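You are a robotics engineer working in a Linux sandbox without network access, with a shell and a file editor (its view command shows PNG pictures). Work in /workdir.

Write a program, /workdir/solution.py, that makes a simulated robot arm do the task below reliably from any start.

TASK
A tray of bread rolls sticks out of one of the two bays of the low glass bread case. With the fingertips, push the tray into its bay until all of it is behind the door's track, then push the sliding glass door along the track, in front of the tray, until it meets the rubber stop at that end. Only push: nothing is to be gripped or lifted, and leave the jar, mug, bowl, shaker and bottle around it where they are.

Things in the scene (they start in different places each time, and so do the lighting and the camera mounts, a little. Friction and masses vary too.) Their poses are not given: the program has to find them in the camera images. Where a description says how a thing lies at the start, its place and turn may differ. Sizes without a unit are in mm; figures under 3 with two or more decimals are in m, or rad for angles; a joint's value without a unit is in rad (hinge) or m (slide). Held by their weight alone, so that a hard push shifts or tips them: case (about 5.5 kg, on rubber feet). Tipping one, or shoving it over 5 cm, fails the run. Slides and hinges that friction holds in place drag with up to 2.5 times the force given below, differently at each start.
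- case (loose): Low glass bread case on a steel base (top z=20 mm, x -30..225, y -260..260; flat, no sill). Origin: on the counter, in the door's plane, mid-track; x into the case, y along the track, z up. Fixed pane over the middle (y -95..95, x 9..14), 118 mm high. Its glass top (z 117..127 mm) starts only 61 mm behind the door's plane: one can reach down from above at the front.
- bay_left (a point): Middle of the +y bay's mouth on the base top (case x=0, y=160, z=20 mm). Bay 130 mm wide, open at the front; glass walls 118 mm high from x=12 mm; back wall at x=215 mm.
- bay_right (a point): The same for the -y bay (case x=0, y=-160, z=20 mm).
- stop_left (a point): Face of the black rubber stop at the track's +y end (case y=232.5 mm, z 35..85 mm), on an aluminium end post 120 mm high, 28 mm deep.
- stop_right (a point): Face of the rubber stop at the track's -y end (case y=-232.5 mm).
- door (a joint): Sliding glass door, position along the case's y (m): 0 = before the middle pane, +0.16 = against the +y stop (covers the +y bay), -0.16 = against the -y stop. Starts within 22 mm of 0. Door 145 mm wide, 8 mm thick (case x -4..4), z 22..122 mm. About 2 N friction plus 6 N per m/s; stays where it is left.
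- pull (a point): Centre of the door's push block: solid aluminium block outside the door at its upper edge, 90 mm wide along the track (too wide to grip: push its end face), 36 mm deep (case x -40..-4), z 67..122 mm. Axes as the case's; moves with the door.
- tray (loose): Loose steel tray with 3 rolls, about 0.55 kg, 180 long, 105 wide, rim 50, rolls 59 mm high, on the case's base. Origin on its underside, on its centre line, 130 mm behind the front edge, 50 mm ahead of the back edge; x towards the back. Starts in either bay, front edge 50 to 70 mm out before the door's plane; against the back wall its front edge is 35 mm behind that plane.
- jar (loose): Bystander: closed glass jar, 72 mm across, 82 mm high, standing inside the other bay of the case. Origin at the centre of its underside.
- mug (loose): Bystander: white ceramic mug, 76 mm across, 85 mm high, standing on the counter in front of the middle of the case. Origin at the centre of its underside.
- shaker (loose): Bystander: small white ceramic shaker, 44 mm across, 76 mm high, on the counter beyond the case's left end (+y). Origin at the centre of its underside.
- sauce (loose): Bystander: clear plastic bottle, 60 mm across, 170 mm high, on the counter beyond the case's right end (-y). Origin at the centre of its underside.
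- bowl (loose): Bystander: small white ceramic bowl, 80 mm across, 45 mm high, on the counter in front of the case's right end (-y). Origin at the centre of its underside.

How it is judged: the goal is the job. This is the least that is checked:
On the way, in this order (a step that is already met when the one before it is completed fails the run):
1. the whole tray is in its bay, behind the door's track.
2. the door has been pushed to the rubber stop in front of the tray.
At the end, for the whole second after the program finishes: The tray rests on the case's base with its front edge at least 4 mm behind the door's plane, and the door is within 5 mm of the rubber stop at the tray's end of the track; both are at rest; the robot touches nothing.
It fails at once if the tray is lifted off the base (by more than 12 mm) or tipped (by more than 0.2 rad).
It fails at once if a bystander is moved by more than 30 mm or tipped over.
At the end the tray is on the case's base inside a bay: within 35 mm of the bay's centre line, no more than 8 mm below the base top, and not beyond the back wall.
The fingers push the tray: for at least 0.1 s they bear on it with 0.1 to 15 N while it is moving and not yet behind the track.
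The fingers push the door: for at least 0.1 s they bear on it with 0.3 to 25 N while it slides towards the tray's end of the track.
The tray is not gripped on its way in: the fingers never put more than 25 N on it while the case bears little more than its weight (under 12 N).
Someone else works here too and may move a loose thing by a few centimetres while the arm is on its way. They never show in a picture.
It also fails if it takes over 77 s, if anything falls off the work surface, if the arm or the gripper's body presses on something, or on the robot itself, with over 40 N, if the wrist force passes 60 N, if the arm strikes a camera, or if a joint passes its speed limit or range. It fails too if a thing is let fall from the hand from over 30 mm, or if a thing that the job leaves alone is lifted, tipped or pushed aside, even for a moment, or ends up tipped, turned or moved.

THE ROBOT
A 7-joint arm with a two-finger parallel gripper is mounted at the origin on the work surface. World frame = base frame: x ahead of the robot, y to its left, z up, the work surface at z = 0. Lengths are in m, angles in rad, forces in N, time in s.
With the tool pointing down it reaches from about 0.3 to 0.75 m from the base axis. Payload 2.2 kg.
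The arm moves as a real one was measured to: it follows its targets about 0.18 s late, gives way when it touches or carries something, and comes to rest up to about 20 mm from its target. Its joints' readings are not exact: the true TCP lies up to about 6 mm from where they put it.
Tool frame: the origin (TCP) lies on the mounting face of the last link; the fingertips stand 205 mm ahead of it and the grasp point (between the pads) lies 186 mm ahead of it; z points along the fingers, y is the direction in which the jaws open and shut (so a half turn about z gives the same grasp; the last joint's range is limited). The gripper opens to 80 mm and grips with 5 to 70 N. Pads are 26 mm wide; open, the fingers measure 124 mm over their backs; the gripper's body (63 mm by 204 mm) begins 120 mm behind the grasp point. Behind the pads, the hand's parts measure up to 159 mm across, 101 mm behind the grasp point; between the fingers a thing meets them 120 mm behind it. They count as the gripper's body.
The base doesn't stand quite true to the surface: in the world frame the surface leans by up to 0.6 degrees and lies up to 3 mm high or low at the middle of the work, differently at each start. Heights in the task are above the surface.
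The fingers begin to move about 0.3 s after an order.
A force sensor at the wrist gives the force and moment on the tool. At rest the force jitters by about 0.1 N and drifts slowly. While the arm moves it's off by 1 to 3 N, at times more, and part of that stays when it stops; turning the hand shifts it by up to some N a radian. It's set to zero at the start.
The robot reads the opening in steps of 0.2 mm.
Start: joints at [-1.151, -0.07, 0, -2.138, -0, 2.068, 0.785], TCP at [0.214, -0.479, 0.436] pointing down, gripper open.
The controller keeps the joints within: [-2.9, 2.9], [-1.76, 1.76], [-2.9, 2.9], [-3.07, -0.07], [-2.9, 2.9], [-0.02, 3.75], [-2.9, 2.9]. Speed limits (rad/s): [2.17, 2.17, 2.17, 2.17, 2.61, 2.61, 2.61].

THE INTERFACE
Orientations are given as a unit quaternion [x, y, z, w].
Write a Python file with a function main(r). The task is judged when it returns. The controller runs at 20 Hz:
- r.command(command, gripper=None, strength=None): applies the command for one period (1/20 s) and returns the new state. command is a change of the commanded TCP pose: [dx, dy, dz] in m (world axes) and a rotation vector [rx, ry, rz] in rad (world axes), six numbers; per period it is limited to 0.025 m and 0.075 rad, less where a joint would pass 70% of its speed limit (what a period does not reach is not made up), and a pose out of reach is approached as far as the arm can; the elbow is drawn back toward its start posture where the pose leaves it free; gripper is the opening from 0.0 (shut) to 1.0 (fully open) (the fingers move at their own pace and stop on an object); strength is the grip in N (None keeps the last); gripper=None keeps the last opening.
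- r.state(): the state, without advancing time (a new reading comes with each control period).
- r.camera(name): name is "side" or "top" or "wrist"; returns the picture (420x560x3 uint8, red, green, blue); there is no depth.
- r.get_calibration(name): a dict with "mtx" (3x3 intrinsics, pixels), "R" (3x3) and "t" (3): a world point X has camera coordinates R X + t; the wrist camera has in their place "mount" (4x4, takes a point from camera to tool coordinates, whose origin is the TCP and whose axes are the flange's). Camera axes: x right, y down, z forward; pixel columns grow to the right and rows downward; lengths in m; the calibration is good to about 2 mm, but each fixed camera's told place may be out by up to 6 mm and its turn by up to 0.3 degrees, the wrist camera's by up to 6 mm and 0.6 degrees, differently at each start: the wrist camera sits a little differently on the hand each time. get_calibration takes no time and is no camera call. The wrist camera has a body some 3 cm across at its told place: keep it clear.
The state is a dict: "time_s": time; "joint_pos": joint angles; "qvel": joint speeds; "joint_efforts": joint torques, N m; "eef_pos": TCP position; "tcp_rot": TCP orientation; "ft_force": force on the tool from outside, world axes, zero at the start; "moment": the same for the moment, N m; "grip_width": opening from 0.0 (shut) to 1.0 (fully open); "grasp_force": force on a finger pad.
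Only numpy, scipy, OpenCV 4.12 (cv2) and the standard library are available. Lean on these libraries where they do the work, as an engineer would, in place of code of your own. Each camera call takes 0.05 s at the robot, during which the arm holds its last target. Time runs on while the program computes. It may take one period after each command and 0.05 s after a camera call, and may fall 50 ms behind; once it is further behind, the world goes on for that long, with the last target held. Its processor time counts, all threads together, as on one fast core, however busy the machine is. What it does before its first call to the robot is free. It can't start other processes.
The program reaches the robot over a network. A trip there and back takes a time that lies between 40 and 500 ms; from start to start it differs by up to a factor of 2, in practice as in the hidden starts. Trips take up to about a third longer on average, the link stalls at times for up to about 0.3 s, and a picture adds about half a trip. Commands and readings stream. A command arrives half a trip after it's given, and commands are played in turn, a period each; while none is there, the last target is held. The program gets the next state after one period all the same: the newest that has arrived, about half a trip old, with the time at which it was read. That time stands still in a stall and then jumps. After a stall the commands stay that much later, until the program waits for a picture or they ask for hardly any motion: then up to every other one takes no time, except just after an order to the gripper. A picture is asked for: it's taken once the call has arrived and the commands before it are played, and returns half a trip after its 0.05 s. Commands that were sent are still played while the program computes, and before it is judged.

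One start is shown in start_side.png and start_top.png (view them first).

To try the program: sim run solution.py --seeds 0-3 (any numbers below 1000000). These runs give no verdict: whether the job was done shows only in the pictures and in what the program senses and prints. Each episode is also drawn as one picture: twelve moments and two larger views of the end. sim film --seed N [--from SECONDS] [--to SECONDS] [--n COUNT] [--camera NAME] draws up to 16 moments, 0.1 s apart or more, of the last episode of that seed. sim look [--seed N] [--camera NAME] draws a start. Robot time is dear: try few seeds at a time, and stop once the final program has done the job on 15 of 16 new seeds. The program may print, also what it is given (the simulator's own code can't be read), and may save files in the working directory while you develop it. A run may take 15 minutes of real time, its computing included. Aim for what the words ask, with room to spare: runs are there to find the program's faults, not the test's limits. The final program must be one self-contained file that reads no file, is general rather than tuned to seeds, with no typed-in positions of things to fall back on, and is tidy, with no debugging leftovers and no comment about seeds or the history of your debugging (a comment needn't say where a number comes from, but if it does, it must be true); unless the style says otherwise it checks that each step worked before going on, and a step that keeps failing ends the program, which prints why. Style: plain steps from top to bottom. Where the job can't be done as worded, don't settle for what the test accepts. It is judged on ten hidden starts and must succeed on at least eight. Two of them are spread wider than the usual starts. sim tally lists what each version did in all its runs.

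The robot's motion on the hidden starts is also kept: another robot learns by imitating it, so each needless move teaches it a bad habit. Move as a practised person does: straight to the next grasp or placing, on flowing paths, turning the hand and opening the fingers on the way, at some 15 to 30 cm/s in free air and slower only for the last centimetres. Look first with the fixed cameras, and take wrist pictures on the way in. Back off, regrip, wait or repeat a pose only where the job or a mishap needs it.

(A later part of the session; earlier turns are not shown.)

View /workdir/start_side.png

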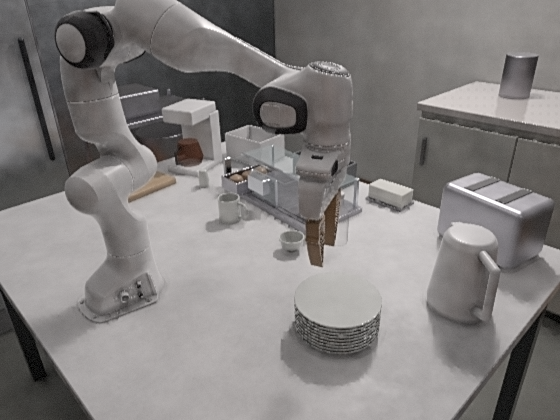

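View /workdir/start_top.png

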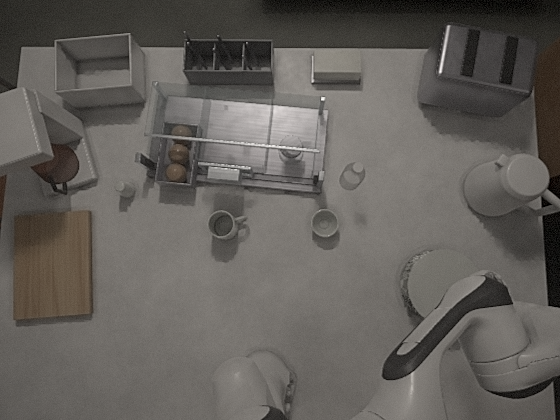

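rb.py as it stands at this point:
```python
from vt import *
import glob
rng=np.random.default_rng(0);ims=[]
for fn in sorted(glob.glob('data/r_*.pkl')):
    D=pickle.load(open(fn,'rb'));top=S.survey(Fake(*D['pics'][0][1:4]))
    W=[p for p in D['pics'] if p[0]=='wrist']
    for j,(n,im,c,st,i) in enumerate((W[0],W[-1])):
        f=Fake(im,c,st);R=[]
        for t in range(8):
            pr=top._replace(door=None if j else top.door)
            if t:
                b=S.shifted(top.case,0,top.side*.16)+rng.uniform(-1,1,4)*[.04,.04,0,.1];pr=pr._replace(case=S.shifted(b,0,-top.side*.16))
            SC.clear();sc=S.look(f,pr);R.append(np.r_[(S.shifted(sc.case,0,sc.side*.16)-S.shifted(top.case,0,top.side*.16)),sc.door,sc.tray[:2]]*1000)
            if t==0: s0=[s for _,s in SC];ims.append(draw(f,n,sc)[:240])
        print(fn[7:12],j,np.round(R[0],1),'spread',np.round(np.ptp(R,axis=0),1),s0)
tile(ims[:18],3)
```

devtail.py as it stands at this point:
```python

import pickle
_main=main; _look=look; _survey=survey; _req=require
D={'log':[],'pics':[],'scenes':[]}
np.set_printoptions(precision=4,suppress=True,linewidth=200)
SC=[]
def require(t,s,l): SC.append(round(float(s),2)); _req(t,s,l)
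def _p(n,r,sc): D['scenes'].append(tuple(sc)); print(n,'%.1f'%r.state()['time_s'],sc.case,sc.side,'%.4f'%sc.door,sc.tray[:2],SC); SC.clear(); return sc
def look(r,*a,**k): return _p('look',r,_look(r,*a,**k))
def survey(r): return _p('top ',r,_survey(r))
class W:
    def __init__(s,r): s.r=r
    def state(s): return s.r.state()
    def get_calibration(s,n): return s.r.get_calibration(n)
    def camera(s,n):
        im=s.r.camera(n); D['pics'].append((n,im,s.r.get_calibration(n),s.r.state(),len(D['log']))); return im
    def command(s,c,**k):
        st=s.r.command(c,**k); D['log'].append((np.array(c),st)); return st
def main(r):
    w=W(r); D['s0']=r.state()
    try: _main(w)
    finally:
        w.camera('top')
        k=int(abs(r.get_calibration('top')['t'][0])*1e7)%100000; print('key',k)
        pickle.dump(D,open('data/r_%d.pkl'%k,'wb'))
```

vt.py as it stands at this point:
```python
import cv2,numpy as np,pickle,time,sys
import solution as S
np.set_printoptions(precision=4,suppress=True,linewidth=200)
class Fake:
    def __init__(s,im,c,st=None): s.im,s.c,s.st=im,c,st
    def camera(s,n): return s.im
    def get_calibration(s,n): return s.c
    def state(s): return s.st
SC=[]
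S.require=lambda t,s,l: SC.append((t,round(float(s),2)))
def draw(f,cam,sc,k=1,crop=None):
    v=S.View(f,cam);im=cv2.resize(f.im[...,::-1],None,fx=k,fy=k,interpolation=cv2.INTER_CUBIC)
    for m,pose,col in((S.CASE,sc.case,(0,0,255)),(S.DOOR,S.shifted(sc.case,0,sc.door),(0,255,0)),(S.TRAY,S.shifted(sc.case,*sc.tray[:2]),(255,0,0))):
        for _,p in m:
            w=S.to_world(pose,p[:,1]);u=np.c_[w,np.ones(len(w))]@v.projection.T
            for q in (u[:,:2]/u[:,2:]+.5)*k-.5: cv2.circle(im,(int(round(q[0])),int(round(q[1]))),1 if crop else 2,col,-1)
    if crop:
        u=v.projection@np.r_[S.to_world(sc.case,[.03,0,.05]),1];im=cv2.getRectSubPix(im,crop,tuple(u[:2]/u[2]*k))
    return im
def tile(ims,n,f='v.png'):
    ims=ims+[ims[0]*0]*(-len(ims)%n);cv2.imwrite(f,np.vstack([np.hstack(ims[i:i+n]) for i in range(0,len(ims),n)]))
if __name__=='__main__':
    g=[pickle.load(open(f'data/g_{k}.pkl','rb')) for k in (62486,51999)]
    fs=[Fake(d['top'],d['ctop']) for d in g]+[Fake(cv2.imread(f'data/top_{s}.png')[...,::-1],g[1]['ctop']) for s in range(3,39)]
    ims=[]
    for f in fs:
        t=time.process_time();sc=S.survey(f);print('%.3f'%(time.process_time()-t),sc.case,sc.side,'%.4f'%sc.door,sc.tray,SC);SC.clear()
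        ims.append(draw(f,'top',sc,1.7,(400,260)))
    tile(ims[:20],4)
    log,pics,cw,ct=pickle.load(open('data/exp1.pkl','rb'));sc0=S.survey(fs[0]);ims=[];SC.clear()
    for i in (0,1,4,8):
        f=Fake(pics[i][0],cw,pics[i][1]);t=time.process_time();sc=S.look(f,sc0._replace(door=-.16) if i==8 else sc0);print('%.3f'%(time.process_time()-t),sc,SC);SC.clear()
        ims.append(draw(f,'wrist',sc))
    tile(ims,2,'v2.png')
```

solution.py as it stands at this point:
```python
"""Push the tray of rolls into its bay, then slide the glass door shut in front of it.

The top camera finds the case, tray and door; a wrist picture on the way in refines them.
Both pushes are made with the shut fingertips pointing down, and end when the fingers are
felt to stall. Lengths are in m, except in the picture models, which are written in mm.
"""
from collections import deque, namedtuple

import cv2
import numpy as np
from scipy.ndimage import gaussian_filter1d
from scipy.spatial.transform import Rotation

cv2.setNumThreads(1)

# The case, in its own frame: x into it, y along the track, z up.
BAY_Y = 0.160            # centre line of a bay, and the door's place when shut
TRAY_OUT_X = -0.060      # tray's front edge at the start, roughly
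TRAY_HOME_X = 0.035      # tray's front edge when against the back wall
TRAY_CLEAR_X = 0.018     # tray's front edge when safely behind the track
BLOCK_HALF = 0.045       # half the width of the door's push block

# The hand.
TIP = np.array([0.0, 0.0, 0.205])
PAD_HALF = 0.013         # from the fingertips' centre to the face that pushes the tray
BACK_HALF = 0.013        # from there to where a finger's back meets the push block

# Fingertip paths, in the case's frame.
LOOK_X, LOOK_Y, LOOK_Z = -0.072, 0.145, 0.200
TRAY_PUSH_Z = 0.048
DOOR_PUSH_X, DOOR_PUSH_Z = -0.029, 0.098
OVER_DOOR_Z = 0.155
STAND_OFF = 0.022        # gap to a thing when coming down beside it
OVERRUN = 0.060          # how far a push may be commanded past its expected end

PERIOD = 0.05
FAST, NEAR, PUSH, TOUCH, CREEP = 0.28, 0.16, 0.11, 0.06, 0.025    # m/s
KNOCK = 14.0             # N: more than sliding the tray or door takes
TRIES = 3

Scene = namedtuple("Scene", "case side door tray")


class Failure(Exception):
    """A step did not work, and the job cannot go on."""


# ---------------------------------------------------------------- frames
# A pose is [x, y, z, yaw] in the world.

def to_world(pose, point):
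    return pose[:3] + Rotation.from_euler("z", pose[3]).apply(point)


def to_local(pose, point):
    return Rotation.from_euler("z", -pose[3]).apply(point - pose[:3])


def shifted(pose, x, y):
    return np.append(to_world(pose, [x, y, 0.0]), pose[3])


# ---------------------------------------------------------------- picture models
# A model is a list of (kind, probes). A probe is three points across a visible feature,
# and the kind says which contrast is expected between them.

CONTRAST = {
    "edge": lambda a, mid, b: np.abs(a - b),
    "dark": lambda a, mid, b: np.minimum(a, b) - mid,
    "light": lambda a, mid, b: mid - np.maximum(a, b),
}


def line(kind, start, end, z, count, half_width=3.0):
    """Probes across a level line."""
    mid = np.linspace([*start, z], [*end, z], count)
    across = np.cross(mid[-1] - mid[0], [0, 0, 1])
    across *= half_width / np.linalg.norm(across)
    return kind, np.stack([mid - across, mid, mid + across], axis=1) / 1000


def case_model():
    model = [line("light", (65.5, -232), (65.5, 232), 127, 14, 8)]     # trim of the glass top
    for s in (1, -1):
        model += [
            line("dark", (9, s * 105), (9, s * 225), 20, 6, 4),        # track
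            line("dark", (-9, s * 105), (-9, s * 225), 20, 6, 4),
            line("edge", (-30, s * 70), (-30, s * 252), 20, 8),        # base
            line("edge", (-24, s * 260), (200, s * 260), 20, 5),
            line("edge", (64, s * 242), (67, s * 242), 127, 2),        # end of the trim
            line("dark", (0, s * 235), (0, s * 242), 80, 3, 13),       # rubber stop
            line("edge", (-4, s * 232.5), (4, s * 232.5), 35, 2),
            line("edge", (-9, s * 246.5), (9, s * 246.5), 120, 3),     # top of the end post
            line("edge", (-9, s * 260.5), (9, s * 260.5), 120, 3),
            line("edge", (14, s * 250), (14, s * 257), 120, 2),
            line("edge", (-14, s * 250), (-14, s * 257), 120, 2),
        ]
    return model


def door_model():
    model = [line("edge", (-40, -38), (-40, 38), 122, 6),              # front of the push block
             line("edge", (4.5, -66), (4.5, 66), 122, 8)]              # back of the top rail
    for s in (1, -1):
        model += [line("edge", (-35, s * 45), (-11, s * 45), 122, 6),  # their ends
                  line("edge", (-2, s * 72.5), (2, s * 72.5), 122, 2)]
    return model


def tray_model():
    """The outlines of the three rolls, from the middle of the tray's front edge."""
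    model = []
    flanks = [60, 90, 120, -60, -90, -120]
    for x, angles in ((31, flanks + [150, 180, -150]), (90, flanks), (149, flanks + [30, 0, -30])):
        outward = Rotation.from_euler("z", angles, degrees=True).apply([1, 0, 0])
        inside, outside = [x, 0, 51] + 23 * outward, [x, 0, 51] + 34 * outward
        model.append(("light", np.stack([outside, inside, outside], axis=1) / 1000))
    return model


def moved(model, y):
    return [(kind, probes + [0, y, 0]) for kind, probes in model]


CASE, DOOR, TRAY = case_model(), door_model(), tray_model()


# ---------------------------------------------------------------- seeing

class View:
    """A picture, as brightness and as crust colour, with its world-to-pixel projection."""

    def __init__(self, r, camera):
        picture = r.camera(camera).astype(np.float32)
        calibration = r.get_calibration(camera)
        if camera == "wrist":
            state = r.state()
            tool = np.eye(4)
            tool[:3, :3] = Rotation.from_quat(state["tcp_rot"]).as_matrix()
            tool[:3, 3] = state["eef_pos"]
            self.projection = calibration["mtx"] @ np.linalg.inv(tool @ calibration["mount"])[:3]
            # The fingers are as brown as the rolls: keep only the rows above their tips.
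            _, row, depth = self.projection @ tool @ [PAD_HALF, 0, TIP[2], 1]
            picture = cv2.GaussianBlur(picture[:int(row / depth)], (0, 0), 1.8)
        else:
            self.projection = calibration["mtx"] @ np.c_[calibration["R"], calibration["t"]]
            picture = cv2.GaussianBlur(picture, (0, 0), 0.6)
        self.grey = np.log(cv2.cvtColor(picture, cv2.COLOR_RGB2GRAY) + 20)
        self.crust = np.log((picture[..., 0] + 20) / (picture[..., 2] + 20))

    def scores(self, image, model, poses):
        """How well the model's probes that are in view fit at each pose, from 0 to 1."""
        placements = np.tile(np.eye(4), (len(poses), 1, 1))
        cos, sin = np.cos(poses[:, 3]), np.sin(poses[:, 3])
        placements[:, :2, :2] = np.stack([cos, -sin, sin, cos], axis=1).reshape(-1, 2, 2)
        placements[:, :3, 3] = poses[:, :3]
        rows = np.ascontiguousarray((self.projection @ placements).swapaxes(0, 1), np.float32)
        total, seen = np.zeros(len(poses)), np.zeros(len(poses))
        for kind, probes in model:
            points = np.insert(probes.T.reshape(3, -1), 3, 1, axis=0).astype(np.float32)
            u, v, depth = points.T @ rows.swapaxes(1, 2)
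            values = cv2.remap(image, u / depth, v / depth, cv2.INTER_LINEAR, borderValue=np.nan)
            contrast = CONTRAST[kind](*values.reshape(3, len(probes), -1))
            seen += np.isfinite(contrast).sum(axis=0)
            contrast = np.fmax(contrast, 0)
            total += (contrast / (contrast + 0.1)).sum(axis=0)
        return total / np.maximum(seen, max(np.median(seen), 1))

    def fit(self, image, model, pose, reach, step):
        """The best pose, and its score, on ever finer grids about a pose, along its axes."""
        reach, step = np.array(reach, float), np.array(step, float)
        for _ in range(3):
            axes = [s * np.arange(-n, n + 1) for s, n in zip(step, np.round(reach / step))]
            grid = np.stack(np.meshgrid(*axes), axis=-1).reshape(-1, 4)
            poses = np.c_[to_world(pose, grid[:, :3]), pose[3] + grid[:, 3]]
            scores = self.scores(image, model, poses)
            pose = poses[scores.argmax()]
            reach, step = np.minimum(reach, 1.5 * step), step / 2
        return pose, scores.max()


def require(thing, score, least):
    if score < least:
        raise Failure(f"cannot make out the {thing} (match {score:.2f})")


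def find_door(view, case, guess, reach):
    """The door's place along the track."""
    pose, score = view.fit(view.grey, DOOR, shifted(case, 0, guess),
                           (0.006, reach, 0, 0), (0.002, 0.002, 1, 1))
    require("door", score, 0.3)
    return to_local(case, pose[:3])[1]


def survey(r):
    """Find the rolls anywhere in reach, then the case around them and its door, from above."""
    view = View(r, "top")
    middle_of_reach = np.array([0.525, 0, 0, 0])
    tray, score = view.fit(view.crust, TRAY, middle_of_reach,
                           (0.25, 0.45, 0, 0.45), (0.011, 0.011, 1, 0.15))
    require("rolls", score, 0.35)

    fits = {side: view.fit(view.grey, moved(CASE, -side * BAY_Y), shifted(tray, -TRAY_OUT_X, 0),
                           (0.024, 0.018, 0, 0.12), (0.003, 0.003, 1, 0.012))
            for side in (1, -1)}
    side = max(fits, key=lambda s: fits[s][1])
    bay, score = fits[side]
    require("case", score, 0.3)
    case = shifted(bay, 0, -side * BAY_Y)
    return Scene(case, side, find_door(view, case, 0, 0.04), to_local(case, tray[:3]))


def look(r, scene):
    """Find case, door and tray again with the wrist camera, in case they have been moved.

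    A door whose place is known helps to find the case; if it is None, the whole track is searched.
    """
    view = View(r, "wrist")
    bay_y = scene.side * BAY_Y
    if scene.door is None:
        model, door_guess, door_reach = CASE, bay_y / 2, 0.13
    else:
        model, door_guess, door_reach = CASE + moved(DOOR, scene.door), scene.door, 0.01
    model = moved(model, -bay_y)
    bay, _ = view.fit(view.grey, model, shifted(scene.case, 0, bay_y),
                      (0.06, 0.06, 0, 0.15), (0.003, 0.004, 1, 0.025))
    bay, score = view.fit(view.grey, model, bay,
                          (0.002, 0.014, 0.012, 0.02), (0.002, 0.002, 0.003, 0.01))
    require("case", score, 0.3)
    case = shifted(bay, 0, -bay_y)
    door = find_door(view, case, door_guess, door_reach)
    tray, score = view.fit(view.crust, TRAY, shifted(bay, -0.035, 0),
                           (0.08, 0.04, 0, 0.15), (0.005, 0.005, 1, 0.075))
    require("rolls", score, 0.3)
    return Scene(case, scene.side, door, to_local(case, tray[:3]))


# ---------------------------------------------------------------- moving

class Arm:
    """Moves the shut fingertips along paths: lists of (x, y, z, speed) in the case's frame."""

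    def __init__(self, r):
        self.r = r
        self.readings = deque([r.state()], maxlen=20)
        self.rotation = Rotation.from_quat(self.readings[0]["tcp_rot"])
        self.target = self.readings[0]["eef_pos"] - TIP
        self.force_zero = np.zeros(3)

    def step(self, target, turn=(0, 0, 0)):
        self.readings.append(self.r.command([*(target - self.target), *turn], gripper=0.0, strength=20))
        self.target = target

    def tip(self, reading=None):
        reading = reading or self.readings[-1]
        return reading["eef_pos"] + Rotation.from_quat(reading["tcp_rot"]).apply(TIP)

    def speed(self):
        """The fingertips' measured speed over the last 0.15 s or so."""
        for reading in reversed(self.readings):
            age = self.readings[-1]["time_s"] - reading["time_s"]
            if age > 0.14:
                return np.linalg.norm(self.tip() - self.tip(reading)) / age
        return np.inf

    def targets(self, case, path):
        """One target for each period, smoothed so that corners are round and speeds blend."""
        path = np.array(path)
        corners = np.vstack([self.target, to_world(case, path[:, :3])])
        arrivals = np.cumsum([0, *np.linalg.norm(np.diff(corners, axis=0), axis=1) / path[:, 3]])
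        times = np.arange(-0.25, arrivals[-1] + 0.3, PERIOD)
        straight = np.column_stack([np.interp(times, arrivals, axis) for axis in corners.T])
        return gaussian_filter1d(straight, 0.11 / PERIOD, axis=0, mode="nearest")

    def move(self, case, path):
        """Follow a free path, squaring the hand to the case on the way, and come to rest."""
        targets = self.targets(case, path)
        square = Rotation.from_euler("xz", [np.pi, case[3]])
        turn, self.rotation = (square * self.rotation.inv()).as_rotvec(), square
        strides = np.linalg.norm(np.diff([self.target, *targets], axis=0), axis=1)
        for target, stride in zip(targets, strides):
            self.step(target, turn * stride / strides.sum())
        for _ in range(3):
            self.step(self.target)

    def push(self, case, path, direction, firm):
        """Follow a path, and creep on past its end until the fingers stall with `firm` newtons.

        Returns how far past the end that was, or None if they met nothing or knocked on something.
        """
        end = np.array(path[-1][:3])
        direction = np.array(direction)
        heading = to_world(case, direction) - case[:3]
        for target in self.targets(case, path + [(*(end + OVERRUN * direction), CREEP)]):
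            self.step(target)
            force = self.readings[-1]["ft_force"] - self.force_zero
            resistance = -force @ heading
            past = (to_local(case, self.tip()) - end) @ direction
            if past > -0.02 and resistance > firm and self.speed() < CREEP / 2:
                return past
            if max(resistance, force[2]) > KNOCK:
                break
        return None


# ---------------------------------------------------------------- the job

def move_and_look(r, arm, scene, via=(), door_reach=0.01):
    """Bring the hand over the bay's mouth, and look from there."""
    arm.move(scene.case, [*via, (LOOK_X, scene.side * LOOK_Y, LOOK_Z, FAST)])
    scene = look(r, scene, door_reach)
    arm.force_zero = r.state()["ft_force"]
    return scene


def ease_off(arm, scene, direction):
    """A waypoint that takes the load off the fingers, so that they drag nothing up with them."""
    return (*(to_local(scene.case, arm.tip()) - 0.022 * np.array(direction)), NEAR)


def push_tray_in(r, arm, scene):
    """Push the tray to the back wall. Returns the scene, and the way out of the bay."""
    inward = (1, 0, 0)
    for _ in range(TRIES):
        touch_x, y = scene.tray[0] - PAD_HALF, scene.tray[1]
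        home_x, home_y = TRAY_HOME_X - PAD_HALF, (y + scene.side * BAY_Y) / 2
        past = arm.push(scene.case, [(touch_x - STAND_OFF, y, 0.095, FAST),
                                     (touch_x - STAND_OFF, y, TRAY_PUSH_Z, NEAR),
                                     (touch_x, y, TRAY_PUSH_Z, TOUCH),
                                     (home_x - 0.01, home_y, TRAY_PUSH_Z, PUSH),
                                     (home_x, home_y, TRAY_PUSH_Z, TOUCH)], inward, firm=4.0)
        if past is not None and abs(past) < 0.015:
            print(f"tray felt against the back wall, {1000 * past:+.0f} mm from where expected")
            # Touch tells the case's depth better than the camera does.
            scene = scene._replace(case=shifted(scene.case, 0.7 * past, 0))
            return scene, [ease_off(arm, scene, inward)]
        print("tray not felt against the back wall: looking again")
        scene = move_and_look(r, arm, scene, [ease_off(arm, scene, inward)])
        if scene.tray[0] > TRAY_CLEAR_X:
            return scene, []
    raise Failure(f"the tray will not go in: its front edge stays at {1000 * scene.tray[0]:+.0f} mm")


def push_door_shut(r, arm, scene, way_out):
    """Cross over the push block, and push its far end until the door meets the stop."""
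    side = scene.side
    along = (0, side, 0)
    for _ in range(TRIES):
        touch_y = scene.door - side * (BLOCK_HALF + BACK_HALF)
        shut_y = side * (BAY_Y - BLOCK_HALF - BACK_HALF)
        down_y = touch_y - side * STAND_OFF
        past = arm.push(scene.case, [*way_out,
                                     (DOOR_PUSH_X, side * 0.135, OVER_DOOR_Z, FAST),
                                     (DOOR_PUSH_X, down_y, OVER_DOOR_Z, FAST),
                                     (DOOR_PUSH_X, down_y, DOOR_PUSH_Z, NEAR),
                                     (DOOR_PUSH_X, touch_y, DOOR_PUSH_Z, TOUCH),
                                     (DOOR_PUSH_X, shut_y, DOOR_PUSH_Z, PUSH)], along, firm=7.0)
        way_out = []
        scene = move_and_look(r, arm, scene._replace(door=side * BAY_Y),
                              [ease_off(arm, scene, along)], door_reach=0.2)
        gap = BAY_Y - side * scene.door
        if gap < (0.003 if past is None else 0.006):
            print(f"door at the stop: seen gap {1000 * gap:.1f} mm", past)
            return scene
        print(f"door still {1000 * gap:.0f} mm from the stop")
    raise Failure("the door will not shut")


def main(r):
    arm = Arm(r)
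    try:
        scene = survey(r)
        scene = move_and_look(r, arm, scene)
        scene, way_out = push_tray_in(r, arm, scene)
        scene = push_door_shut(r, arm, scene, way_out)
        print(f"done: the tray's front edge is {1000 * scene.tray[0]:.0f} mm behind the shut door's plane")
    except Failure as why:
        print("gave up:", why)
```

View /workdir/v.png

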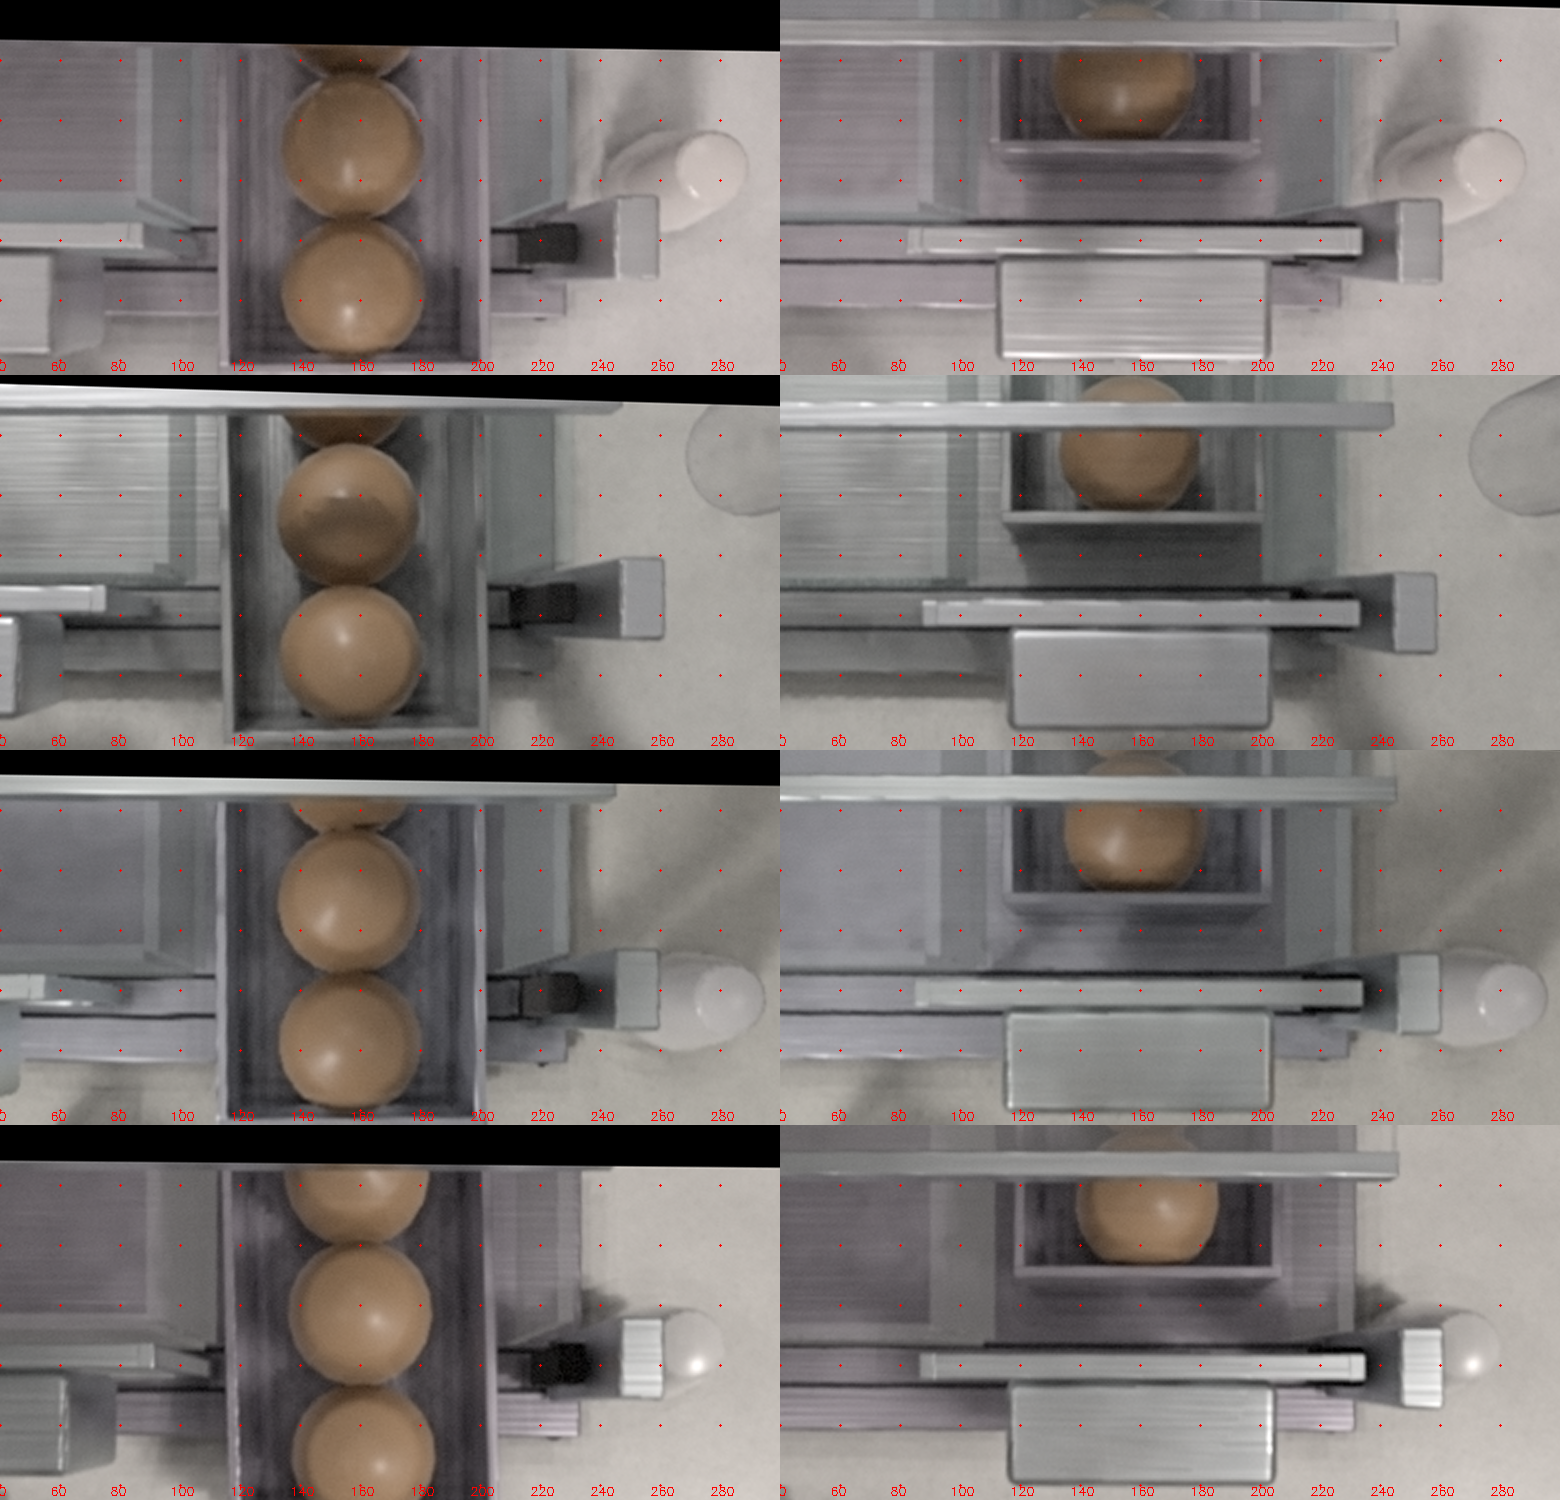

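```bash
cd /workdir; python3 - <<'E'
s=open('solution.py').read()
a=s.index('            line("edge", (-24, s * 260)');b=s.index("        ]\n    return model")
s=s[:a]+'''            line("edge", (-27, s * 260), (-21, s * 260), 20, 2),
            line("edge", (22, s * 260), (78, s * 260), 20, 8),
            line("edge", (18, s * 90), (56, s * 90), 118, 5),          # top of a bay's inner wall
            line("edge", (63, s * 242), (68, s * 242), 127, 3),        # end of the trim
            line("dark", (0, s * 235), (0, s * 242), 80, 3, 13),       # rubber stop
            line("edge", (-4, s * 232.5), (4, s * 232.5), 35, 2),
            line("edge", (-11, s * 245), (11, s * 245), 120, 5),       # top of the end post
            line("edge", (-11, s * 259), (11, s * 259), 120, 5),
            line("edge", (13.5, s * 247), (13.5, s * 257), 120, 3),
            line("edge", (-13.5, s * 247), (-13.5, s * 257), 120, 3),
'''+s[b:]
s=s.replace('''"edge": lambda a, mid, b: np.abs(a - b),''','''"edge": lambda a, mid, b: np.abs(a - mid) + np.abs(b - mid),''')
s=s.replace("count, half_width=3.0)","count, half_width=2.2)")
s=s.replace("(0, 0), 1.8)","(0, 0), 1.0)")
s=s.replace('''        self.grey = np.log(cv2.cvtColor(picture, cv2.COLOR_RGB2GRAY) + 20)
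''','''        grey = np.log(cv2.cvtColor(picture, cv2.COLOR_RGB2GRAY) + 20)
        self.grey = grey - cv2.GaussianBlur(grey, (0, 0), 5)          # without smooth shading
''')
open('solution.py','w').write(s)
E
export OPENBLAS_NUM_THREADS=1; python3 rb.py
sed -i 's/np.abs(a - mid) + np.abs(b - mid),/np.abs(a - b),/' solution.py; echo; python3 rb.py
```

```text
76857 0 [  6.7  -2.2   9.    0.   20.5 -50.  161.3] spread [0.4 1.2 2.3 4.2 3.  1.3 0. ] [0.46, 0.54, 0.78]
76857 1 [  6.1   2.8  -5.2  -3.7 156.   37.5 155. ] spread [0.3 0.5 0.8 1.8 2.  0.  1.2] [0.48, 0.74, 0.76]
82465 0 [   2.2   -3.7    5.2    0.    -5.   -50.  -163.8] spread [0.4 0.9 1.5 3.  2.5 6.6 0.9] [0.51, 0.71, 0.73]
82465 1 [  -3.3   -3.7   -2.3    6.2 -160.    33.7 -161.3] spread [0.6 2.  4.5 2.4 2.  1.3 1.3] [0.53, 0.75, 0.68]
88828 0 [  2.1   1.2  -3.   12.5 -19.  -56.3 157.5] spread [0.7 1.9 4.5 5.6 4.  0.3 2.1] [0.51, 0.7, 0.77]
88828 1 [  0.4   4.   -9.8  -2.5 156.   35.4 162.5] spread [ 0.6  2.3  5.2  2.9  2.5  1.6 12.5] [0.53, 0.71, 0.71]
96703 0 [  8.5  -7.1  -0.7   0.   20.5 -70.  161.3] spread [0.5 0.3 0.  2.9 0.  1.3 1.3] [0.53, 0.61, 0.77]
96703 1 [  6.3  -6.9  -6.7   0.  159.5  33.8 163.8] spread [0.3 0.7 1.5 2.6 0.5 1.2 0. ] [0.58, 0.81, 0.75]

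76857 0 [  7.2  -9.2  -2.2   0.   19.5 -52.5 168.7] spread [ 2.1  7.8 18.  11.8  0.5  2.5  8.8] [0.37, 0.5, 0.77]
76857 1 [  7.5  -0.2  -4.5  -7.5 159.5  37.5 156.3] spread [ 0.6 11.7  6.7  3.  14.   0.  12.5] [0.42, 0.65, 0.76]
82465 0 [   3.8   -5.8    4.5   -2.5   -6.   -58.8 -162.5] spread [ 2.5  0.5  1.5 15.4  5.   8.8  2.5] [0.45, 0.65, 0.74]
82465 1 [  -4.1   -4.7    0.     3.8 -160.    35.  -161.3] spread [0.4 2.1 9.  2.  2.5 1.3 2.5] [0.48, 0.65, 0.67]
88828 0 [  0.2   0.    0.   10.  -15.5 -55.  160. ] spread [0.6 1.  2.2 6.6 2.  1.2 0. ] [0.42, 0.62, 0.76]
88828 1 [  0.4   4.1 -10.5  -6.3 161.   34.8 163.8] spread [ 0.3  2.8  6.7  1.7  6.   0.2 13.8] [0.49, 0.6, 0.71]
96703 0 [  8.5  -7.1  -0.7   2.5  20.5 -70.  161.3] spread [0.3 0.3 0.  2.3 0.5 1.3 1.3] [0.49, 0.57, 0.77]
96703 1 [  5.5  -6.9  -3.7   0.  161.   33.8 163.8] spread [0.4 0.9 1.5 2.  1.  0.  1.3] [0.52, 0.73, 0.75]
```

```bash
cd /workdir; python3 - <<'E'
s=open('solution.py').read()
s=s.replace('''np.abs(a - b),''','''np.ptp([a, mid, b], axis=0),''')
s=s.replace('''        inside, outside = [x, 0, 51] + 23 * outward, [x, 0, 51] + 34 * outward
        model.append(("light", np.stack([outside, inside, outside], axis=1) / 1000))
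''','''        for margin in (2.5, 7):
            inside, outside = ([x, 0, 51] + (28.5 + m) * outward for m in (-margin, margin))
            model.append(("light", np.stack([outside, inside, outside], axis=1) / 1000))
''')
s=s.replace("(0.25, 0.45, 0, 0.45), (0.011, 0.011, 1, 0.15)","(0.27, 0.5, 0, 0.45), (0.009, 0.009, 1, 0.15)")
s=s.replace("(0.024, 0.018, 0, 0.12), (0.003, 0.003, 1, 0.012)","(0.045, 0.025, 0, 0.12), (0.0025, 0.0025, 1, 0.008)")
open('solution.py','w').write(s)
E
export OPENBLAS_NUM_THREADS=1; python3 rb.py; python3 vt.py
```

```text
Traceback (most recent call last):
  File "/workdir/rb.py", line 5, in <module>
    D=pickle.load(open(fn,'rb'));top=S.survey(Fake(*D['pics'][0][1:4]))
                                     ~~~~~~~~^^^^^^^^^^^^^^^^^^^^^^^^^^
  File "/workdir/solution.py", line 203, in survey
    tray, score = view.fit(view.crust, TRAY, middle_of_reach,
                  ~~~~~~~~^^^^^^^^^^^^^^^^^^^^^^^^^^^^^^^^^^^
  File "/workdir/solution.py", line 180, in fit
    scores = self.scores(image, model, poses)
  File "/workdir/solution.py", line 166, in scores
    values = cv2.remap(image, u / depth, v / depth, cv2.INTER_LINEAR, borderValue=np.nan)
cv2.error: OpenCV(4.12.0) /io/opencv/modules/imgproc/src/imgwarp.cpp:1713: error: (-215:Assertion failed) dst.cols < SHRT_MAX && dst.rows < SHRT_MAX && src.cols < SHRT_MAX && src.rows < SHRT_MAX in function 'remap'

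Traceback (most recent call last):
  File "/workdir/vt.py", line 27, in <module>
    t=time.process_time();sc=S.survey(f);print('%.3f'%(time.process_time()-t),sc.case,sc.side,'%.4f'%sc.door,sc.tray,SC);SC.clear()
                             ~~~~~~~~^^^
  File "/workdir/solution.py", line 203, in survey
    tray, score = view.fit(view.crust, TRAY, middle_of_reach,
                  ~~~~~~~~^^^^^^^^^^^^^^^^^^^^^^^^^^^^^^^^^^^
  File "/workdir/solution.py", line 180, in fit
    scores = self.scores(image, model, poses)
  File "/workdir/solution.py", line 166, in scores
    values = cv2.remap(image, u / depth, v / depth, cv2.INTER_LINEAR, borderValue=np.nan)
cv2.error: OpenCV(4.12.0) /io/opencv/modules/imgproc/src/imgwarp.cpp:1713: error: (-215:Assertion failed) dst.cols < SHRT_MAX && dst.rows < SHRT_MAX && src.cols < SHRT_MAX && src.rows < SHRT_MAX in function 'remap'
```

```bash
cd /workdir; python3 - <<'E'
s=open('solution.py').read()
s=s.replace('''    def scores(self, image, model, poses):
        """How well the model's probes that are in view fit at each pose, from 0 to 1."""''','''    def evidence(self, image, model, poses):
        """For each pose: the sum of the probes' matches (0 to 1 each), and how many are in view."""''')
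s=s.replace("        return total / np.maximum(seen, max(np.median(seen), 1))\n","        return total, seen\n")
s=s.replace("            scores = self.scores(image, model, poses)\n","""            batches = np.array_split(poses, len(poses) // 2000 + 1)
            total, seen = np.hstack([self.evidence(image, model, batch) for batch in batches])
            scores = total / np.maximum(seen, max(np.median(seen), 1))
""")
open('solution.py','w').write(s)
E
export OPENBLAS_NUM_THREADS=1; python3 rb.py; python3 vt.py
```

```text
76857 0 [  7.7  -3.2   7.5  -5.   20.5 -50.  161.2] spread [0.3 0.3 0.8 2.2 1.  0.  1.3] [0.42, 0.5, 0.75]
76857 1 [  7.1   2.8  -5.2  -7.5 155.5  38.  154.1] spread [18.4  7.3 10.5  2.8 55.  16.8  7.1] [0.46, 0.68, 0.71]
82465 0 [   1.8   -5.2    3.    -1.3   -3.   -56.3 -162.5] spread [0.4 0.6 1.5 2.9 4.5 0.  0. ] [0.47, 0.66, 0.7]
82465 1 [  -3.6   -4.2   -1.5    6.3 -160.    33.8 -160. ] spread [0.3 2.1 4.5 2.3 2.5 1.2 2.5] [0.51, 0.69, 0.61]
88828 0 [  0.8  -0.4   3.7  18.8 -13.5 -55.1 160. ] spread [0.9 1.1 5.3 9.5 3.  1.3 1.3] [0.47, 0.68, 0.69]
88828 1 [ -0.5   6.  -16.5   0.  156.5  36.2 156.2] spread [0.5 2.2 4.5 2.  2.  2.3 2.7] [0.51, 0.65, 0.7]
96703 0 [  8.5  -7.1  -0.8   0.   20.5 -68.7 163.7] spread [0.4 0.5 0.8 2.5 0.5 0.1 1.2] [0.51, 0.58, 0.73]
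96703 1 [  6.3  -6.9  -5.2   2.5 159.5  33.7 163.8] spread [0.5 0.6 2.2 4.3 2.  1.2 0. ] [0.55, 0.75, 0.69]
0.170 [ 0.5073 -0.0079  0.     -0.15  ] -1 -0.0215 [-0.0588 -0.1556  0.    ] [('rolls', 0.49), ('case', 0.58), ('door', 0.69)]
0.164 [0.5251 0.0182 0.     0.1365] -1 0.0115 [-0.0594 -0.1579  0.    ] [('rolls', 0.49), ('case', 0.56), ('door', 0.55)]
0.166 [ 0.5652 -0.0115  0.     -0.0195] -1 0.0045 [-0.0482 -0.1616  0.    ] [('rolls', 0.47), ('case', 0.58), ('door', 0.75)]
0.161 [ 0.5233 -0.085   0.     -0.1615] -1 0.0155 [-0.0499 -0.1562  0.    ] [('rolls', 0.53), ('case', 0.53), ('door', 0.63)]
0.160 [ 0.4996 -0.0622  0.     -0.0725] 1 0.0210 [-0.0678  0.1702  0.    ] [('rolls', 0.47), ('case', 0.53), ('door', 0.72)]
0.160 [ 0.4708  0.061   0.     -0.063 ] 1 0.0200 [-0.0493  0.1637  0.    ] [('rolls', 0.49), ('case', 0.45), ('door', 0.6)]
0.160 [ 0.5599  0.0442  0.     -0.125 ] -1 -0.0025 [-0.0516 -0.1689  0.    ] [('rolls', 0.51), ('case', 0.54), ('door', 0.75)]
0.161 [0.5014 0.0853 0.     0.0395] 1 -0.0125 [-0.0487  0.1663  0.    ] [('rolls', 0.5), ('case', 0.44), ('door', 0.61)]
0.161 [0.4828 0.0035 0.     0.0885] 1 0.0140 [-0.0532  0.1637  0.    ] [('rolls', 0.48), ('case', 0.53), ('door', 0.64)]
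0.161 [ 0.5757 -0.0427  0.     -0.152 ] -1 0.0105 [-0.0569 -0.1564  0.    ] [('rolls', 0.5), ('case', 0.47), ('door', 0.64)]
0.159 [ 0.4676 -0.0161  0.     -0.1485] 1 -0.0095 [-0.0662  0.1588  0.    ] [('rolls', 0.48), ('case', 0.44), ('door', 0.54)]
0.157 [ 0.4769 -0.0017  0.     -0.13  ] -1 -0.0135 [-0.0487 -0.159   0.    ] [('rolls', 0.51), ('case', 0.61), ('door', 0.72)]
0.158 [ 0.5579  0.1107  0.     -0.0905] -1 -0.0040 [-0.0467 -0.1515  0.    ] [('rolls', 0.47), ('case', 0.52), ('door', 0.65)]
0.156 [ 0.501  -0.0844  0.      0.069 ] 1 0.0090 [-0.0519  0.1609  0.    ] [('rolls', 0.53), ('case', 0.54), ('door', 0.69)]
0.158 [ 0.5278  0.1191  0.     -0.1715] 1 0.0180 [-0.0526  0.1571  0.    ] [('rolls', 0.46), ('case', 0.49), ('door', 0.73)]
0.159 [ 0.5624 -0.1364  0.     -0.0455] -1 0.0105 [-0.0663 -0.1593  0.    ] [('rolls', 0.5), ('case', 0.5), ('door', 0.63)]
0.161 [ 0.5736 -0.1546  0.     -0.0715] 1 0.0235 [-0.0638  0.1597  0.    ] [('rolls', 0.45), ('case', 0.44), ('door', 0.63)]
0.159 [ 0.604   0.0665  0.     -0.162 ] 1 0.0135 [-0.045   0.1582  0.    ] [('rolls', 0.53), ('case', 0.49), ('door', 0.58)]
0.157 [ 0.5237 -0.0353  0.     -0.1485] 1 0.0050 [-0.0617  0.1565  0.    ] [('rolls', 0.44), ('case', 0.54), ('door', 0.71)]
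0.158 [ 0.4669  0.0888  0.     -0.0105] 1 -0.0180 [-0.0606  0.1559  0.    ] [('rolls', 0.47), ('case', 0.42), ('door', 0.59)]
0.159 [ 0.471   0.1362  0.     -0.128 ] 1 -0.0075 [-0.0508  0.1805  0.    ] [('rolls', 0.45), ('case', 0.5), ('door', 0.75)]
0.156 [0.5849 0.0679 0.     0.0375] 1 -0.0060 [-0.0569  0.1681  0.    ] [('rolls', 0.55), ('case', 0.52), ('door', 0.72)]
0.157 [ 0.4842  0.1368  0.     -0.1615] -1 -0.0035 [-0.0518 -0.1561  0.    ] [('rolls', 0.57), ('case', 0.53), ('door', 0.71)]
0.158 [ 0.4538  0.049   0.     -0.043 ] -1 -0.0205 [-0.0529 -0.1527  0.    ] [('rolls', 0.5), ('case', 0.6), ('door', 0.67)]
0.157 [ 0.5609  0.0034  0.     -0.0355] -1 0.0105 [-0.0638 -0.1655  0.    ] [('rolls', 0.46), ('case', 0.48), ('door', 0.65)]
0.159 [ 0.4439 -0.1422  0.      0.0215] 1 0.0010 [-0.055   0.1591  0.    ] [('rolls', 0.5), ('case', 0.42), ('door', 0.5)]
0.156 [ 0.5286  0.0368  0.     -0.0985] -1 0.0150 [-0.0612 -0.156   0.    ] [('rolls', 0.55), ('case', 0.53), ('door', 0.65)]
0.156 [ 0.4777  0.1344  0.     -0.168 ] -1 -0.0205 [-0.0543 -0.1635  0.    ] [('rolls', 0.51), ('case', 0.49), ('door', 0.67)]
0.156 [ 0.5429 -0.07    0.     -0.067 ] -1 0.0145 [-0.0688 -0.1694  0.    ] [('rolls', 0.51), ('case', 0.55), ('door', 0.71)]
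0.159 [ 0.4573 -0.0835  0.      0.038 ] 1 -0.0030 [-0.0497  0.1688  0.    ] [('rolls', 0.48), ('case', 0.51), ('door', 0.7)]
0.157 [ 0.5245 -0.0603  0.     -0.055 ] -1 -0.0185 [-0.0462 -0.1584  0.    ] [('rolls', 0.5), ('case', 0.46), ('door', 0.61)]
0.159 [ 0.5838  0.1073  0.     -0.0385] 1 0.0245 [-0.0517  0.1654  0.    ] [('rolls', 0.44), ('case', 0.51), ('door', 0.77)]
0.159 [ 0.5668  0.0286  0.     -0.1205] -1 -0.0005 [-0.0644 -0.1574  0.    ] [('rolls', 0.49), ('case', 0.48), ('door', 0.69)]
0.160 [0.5324 0.1604 0.     0.005 ] 1 -0.0160 [-0.0561  0.1549  0.    ] [('rolls', 0.43), ('case', 0.51), ('door', 0.74)]
0.159 [ 0.5341 -0.0907  0.      0.1325] 1 -0.0125 [-0.067   0.1532  0.    ] [('rolls', 0.44), ('case', 0.43), ('door', 0.62)]
0.161 [ 0.51    0.0627  0.     -0.0675] -1 0.0195 [-0.0617 -0.1662  0.    ] [('rolls', 0.52), ('case', 0.49), ('door', 0.75)]
0.159 [0.5074 0.087  0.     0.0595] -1 -0.0170 [-0.0663 -0.1598  0.    ] [('rolls', 0.5), ('case', 0.54), ('door', 0.73)]
0.158 [ 0.5211 -0.0445  0.      0.004 ] 1 0.0065 [-0.045   0.1527  0.    ] [('rolls', 0.47), ('case', 0.49), ('door', 0.66)]
0.072 Scene(case=array([ 0.4997, -0.0138,  0.003 , -0.1412]), side=-1, door=np.float64(-0.02100000000000001), tray=array([-0.06  , -0.1563,  0.    ])) [('case', 0.5), ('door', 0.62), ('rolls', 0.74)]
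0.070 Scene(case=array([ 0.5005, -0.0124,  0.0053, -0.1525]), side=-1, door=np.float64(-0.020999999999999994), tray=array([-0.0577, -0.1589,  0.    ])) [('case', 0.43), ('door', 0.66), ('rolls', 0.76)]
0.071 Scene(case=array([ 0.4997, -0.0143,  0.0037, -0.1388]), side=-1, door=np.float64(-0.021), tray=array([ 0.0312, -0.1563,  0.    ])) [('case', 0.57), ('door', 0.69), ('rolls', 0.6)]
0.072 Scene(case=array([ 0.4998, -0.017 , -0.0037, -0.13  ]), side=-1, door=np.float64(-0.16000000000000003), tray=array([ 0.0332, -0.1589,  0.    ])) [('case', 0.46), ('door', 0.69), ('rolls', 0.55)]
```

```bash
cd /workdir; python3 - <<'E'
s=open('solution.py').read()
s=s.replace("np.ptp([a, mid, b], axis=0),","np.abs(a - mid) + np.abs(b - mid),")
s=s.replace("scene.door), scene.door, 0.01","scene.door), scene.door, 0.024")
s=s.replace('require("rolls", score, 0.35)','require("rolls", score)').replace(", score, 0.3)",", score)")
s=s.replace("def require(thing, score, least):\n    if score < least:","def require(thing, score):\n    if score < LEAST_MATCH:")
s=s.replace("TRIES = 3\n","LEAST_MATCH = 0.28       # of a model to a picture, from 0 to 1\nTRIES = 3\n")
s=s.replace("    return Scene(case, scene.side, door, to_local(case, tray[:3]))","    case[2] = 0.0        # the fitted height takes up errors of scale, but is too rough to steer by\n    return Scene(case, scene.side, door, to_local(case, tray[:3]))")
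s=s.replace("LOOK_X, LOOK_Y, LOOK_Z = -0.072, 0.145, 0.200","LOOK_X, LOOK_Z = -0.068, 0.200\nTRAY_LOOK_Y, DOOR_LOOK_Y = 0.145, 0.100")
a=s.index("def move_and_look(")
s=s[:a]+'''def move_and_look(r, arm, scene, look_y, via=()):
    """Bring the hand above the front of the tray's bay, and look from there."""
    arm.move(scene.case, [*via, (LOOK_X, scene.side * look_y, LOOK_Z, FAST)])
    scene = look(r, scene)
    arm.force_zero = r.state()["ft_force"]
    return scene


def way_up(arm, scene, pushed, back):
    """A path that first takes the load off the fingers, so that they drag nothing up, then rises."""
    tip, pushed = to_local(scene.case, arm.tip()), np.array(pushed)
    x, y, _ = tip - back * pushed
    return [(*(tip - STAND_OFF * pushed), NEAR), (x, y, OVER_DOOR_Z, FAST)]


def push_tray_in(r, arm, scene):
    """Push the tray to the back wall. Returns the scene, and the fingers' way out of the bay."""
    inward = (1, 0, 0)
    for _ in range(TRIES):
        touch_x, y = scene.tray[0] - PAD_HALF, scene.tray[1]
        home_x, home_y = TRAY_HOME_X - PAD_HALF, (y + scene.side * BAY_Y) / 2
        past = arm.push(scene.case, [(touch_x - STAND_OFF, y, ABOVE_TRAY_Z, FAST),
                                     (touch_x - STAND_OFF, y, TRAY_PUSH_Z, NEAR),
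                                     (touch_x, y, TRAY_PUSH_Z, TOUCH),
                                     (home_x - 0.01, home_y, TRAY_PUSH_Z, PUSH),
                                     (home_x, home_y, TRAY_PUSH_Z, TOUCH)], inward, TRAY_FIRM)
        way_out = way_up(arm, scene, inward, back=0.05)
        if past is not None and abs(past) < 0.015:
            print(f"tray felt against the back wall, {1000 * past:+.0f} mm from where expected")
            # Touch tells the case's depth better than the camera does.
            return scene._replace(case=shifted(scene.case, 0.7 * past, 0)), way_out
        print("tray not felt against the back wall: looking again")
        scene = move_and_look(r, arm, scene, TRAY_LOOK_Y, way_out)
        if scene.tray[0] > TRAY_CLEAR_X:
            return scene, []
    raise Failure(f"the tray will not go in: its front edge stays at {1000 * scene.tray[0]:+.0f} mm")


def push_door_shut(r, arm, scene, way_out):
    """Cross over the push block, and push its far end until the door meets the stop."""
    side = scene.side
    along = (0, side, 0)
    for _ in range(TRIES):
        touch_y = scene.door - side * (BLOCK_HALF + BACK_HALF)
        shut_y = side * (BAY_Y - BLOCK_HALF - BACK_HALF)
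        down_y = touch_y - side * STAND_OFF
        past = arm.push(scene.case, [*way_out,
                                     (DOOR_PUSH_X, down_y, OVER_DOOR_Z, FAST),
                                     (DOOR_PUSH_X, down_y, DOOR_PUSH_Z, NEAR),
                                     (DOOR_PUSH_X, touch_y, DOOR_PUSH_Z, TOUCH),
                                     (DOOR_PUSH_X, shut_y, DOOR_PUSH_Z, PUSH)], along, DOOR_FIRM)
        way_out = []
        felt = past is not None
        scene = move_and_look(r, arm, scene._replace(door=side * BAY_Y if felt else None),
                              DOOR_LOOK_Y, way_up(arm, scene, along, back=STAND_OFF))
        gap = BAY_Y - side * scene.door
        if felt and gap < 0.008:
            print(f"door felt against the stop, {1000 * past:+.0f} mm from where expected, and seen there")
            return scene
        print(f"door not confirmed at the stop: it looks {1000 * gap:.0f} mm short")
    raise Failure("the door will not shut")


def main(r):
    arm = Arm(r)
    try:
        scene = survey(r)
        scene = move_and_look(r, arm, scene, TRAY_LOOK_Y)
        scene, way_out = push_tray_in(r, arm, scene)
        scene = push_door_shut(r, arm, scene, way_out)
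        print(f"done: the tray's front edge is seen {1000 * scene.tray[0]:.0f} mm behind the door's plane")
    except Failure as why:
        print("gave up:", why)
'''
s=s.replace("TRAY_PUSH_Z = 0.048","ABOVE_TRAY_Z, TRAY_PUSH_Z = 0.095, 0.048")
s=s.replace("KNOCK = 14.0             # N: more than sliding the tray or door takes","TRAY_FIRM, DOOR_FIRM = 4.0, 7.0    # N: more than sliding each of them takes\nKNOCK = 14.0             # N: the fingers have met something they should not")
open('solution.py','w').write(s)
E
sed -i 's/def require(t,s,l): SC.append(round(float(s),2)); _req(t,s,l)/def require(t,s): SC.append(round(float(s),2)); _req(t,s)/' devtail.py; sed -i 's/lambda t,s,l:/lambda t,s:/' vt.py
cat solution.py devtail.py > dev.py; sim run dev.py --seeds 21-26
```

```text
seed 21: ran (18.77 s, 0.35 s of it while the program computed)
  peaks (forces smoothed over 0.04 s; joint_speed as a share of its limit): {'wrist_N': 16.51, 'joint_speed': 0.3}
  printed:
    top  0.6 [ 0.4876  0.1237  0.     -0.124 ] 1 -0.0135 [-0.0535  0.1677] [0.46, 0.53, 0.74]
    look 5.0 [ 0.4907  0.1102  0.     -0.1177] 1 -0.0135 [-0.0575  0.17  ] [0.54, 0.79, 0.7]
    tray felt against the back wall, -6 mm from where expected
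    look 16.6 [ 0.4853  0.1148  0.     -0.1215] 1 0.1580 [0.035 0.16 ] [0.6, 0.76, 0.63]
    door felt against the stop, +2 mm from where expected, and seen there
    done: the tray's front edge is seen 35 mm behind the door's plane
    key 49395
seed 22: ran (18.41 s, 0.34 s of it while the program computed)
  peaks (forces smoothed over 0.04 s; joint_speed as a share of its limit): {'wrist_N': 14.53, 'joint_speed': 0.29}
  printed:
    top  0.6 [0.5788 0.0711 0.     0.041 ] 1 -0.0050 [-0.057  0.163] [0.55, 0.6, 0.68]
    look 4.7 [0.5871 0.069  0.     0.0598] 1 -0.0075 [-0.0588  0.1625] [0.49, 0.71, 0.68]
    tray felt against the back wall, -2 mm from where expected
    look 16.2 [0.5777 0.0695 0.     0.0535] 1 0.1585 [0.031  0.1614] [0.54, 0.75, 0.52]
    door felt against the stop, +6 mm from where expected, and seen there
    done: the tray's front edge is seen 31 mm behind the door's plane
    key 37978
seed 23: ran (16.3 s, 0.35 s of it while the program computed)
  peaks (forces smoothed over 0.04 s; joint_speed as a share of its limit): {'wrist_N': 13.92, 'joint_speed': 0.37}
  printed:
    top  0.6 [ 0.4603  0.1296  0.     -0.122 ] -1 -0.0020 [-0.0519 -0.1573] [0.57, 0.58, 0.72]
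    look 3.7 [ 0.4597  0.1276  0.     -0.1245] -1 0.0010 [-0.055  -0.1575] [0.53, 0.72, 0.68]
    tray felt against the back wall, +2 mm from where expected
    look 14.3 [ 0.4531  0.1274  0.     -0.1207] -1 -0.1595 [ 0.0396 -0.1693] [0.58, 0.75, 0.59]
    door felt against the stop, -10 mm from where expected, and seen there
    done: the tray's front edge is seen 40 mm behind the door's plane
    key 22728
seed 24: ran (15.88 s, 0.36 s of it while the program computed)
  peaks (forces smoothed over 0.04 s; joint_speed as a share of its limit): {'wrist_N': 14.41, 'joint_speed': 0.36}
  printed:
    top  0.5 [0.4467 0.067  0.     0.002 ] -1 -0.0200 [-0.0525 -0.1524] [0.5, 0.6, 0.68]
    look 3.6 [0.4589 0.059  0.     0.0057] -1 -0.0190 [-0.0576 -0.1523] [0.55, 0.75, 0.69]
    tray felt against the back wall, -5 mm from where expected
    look 13.9 [0.4543 0.0595 0.     0.0057] -1 -0.1600 [ 0.0325 -0.155 ] [0.57, 0.73, 0.61]
    door felt against the stop, -2 mm from where expected, and seen there
    done: the tray's front edge is seen 33 mm behind the door's plane
    key 67231
seed 25: ran (16.19 s, 0.32 s of it while the program computed)
  peaks (forces smoothed over 0.04 s; joint_speed as a share of its limit): {'wrist_N': 13.42, 'joint_speed': 0.31}
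  printed:
    top  0.5 [ 0.5377 -0.0068  0.     -0.0355] -1 0.0120 [-0.0631 -0.1642] [0.46, 0.52, 0.67]
    look 3.2 [ 0.5441 -0.0081  0.     -0.0355] -1 0.0120 [-0.0688 -0.165 ] [0.53, 0.72, 0.7]
    tray felt against the back wall, +1 mm from where expected
    look 14.3 [ 0.5382 -0.0059  0.     -0.0355] -1 -0.1605 [ 0.0338 -0.165 ] [0.57, 0.73, 0.57]
    door felt against the stop, -3 mm from where expected, and seen there
    done: the tray's front edge is seen 34 mm behind the door's plane
    key 23389
seed 26: ran (15.62 s, 0.33 s of it while the program computed)
  peaks (forces smoothed over 0.04 s; joint_speed as a share of its limit): {'wrist_N': 12.21, 'joint_speed': 0.37}
  printed:
    top  0.4 [ 0.433  -0.1398  0.      0.0615] 1 0.0005 [-0.0537  0.1613] [0.5, 0.51, 0.51]
    look 3.5 [ 0.4384 -0.1425  0.      0.0603] 1 0.0005 [-0.0563  0.1625] [0.5, 0.69, 0.67]
    tray felt against the back wall, +4 mm from where expected
    look 13.8 [ 0.433  -0.1433  0.      0.0578] 1 0.1600 [0.0325 0.16  ] [0.48, 0.67, 0.6]
    door felt against the stop, -4 mm from where expected, and seen there
    done: the tray's front edge is seen 33 mm behind the door's plane
    key 7399
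seed 21 drawn, picture: /workdir/pics/film_13_21.png
seed 22 drawn, picture: /workdir/pics/film_13_22.png
seed 23 drawn, picture: /workdir/pics/film_13_23.png
seed 24 drawn, picture: /workdir/pics/film_13_24.png
seed 25 drawn, picture: /workdir/pics/film_13_25.png
seed 26 drawn, picture: /workdir/pics/film_13_26.png
6 run
```

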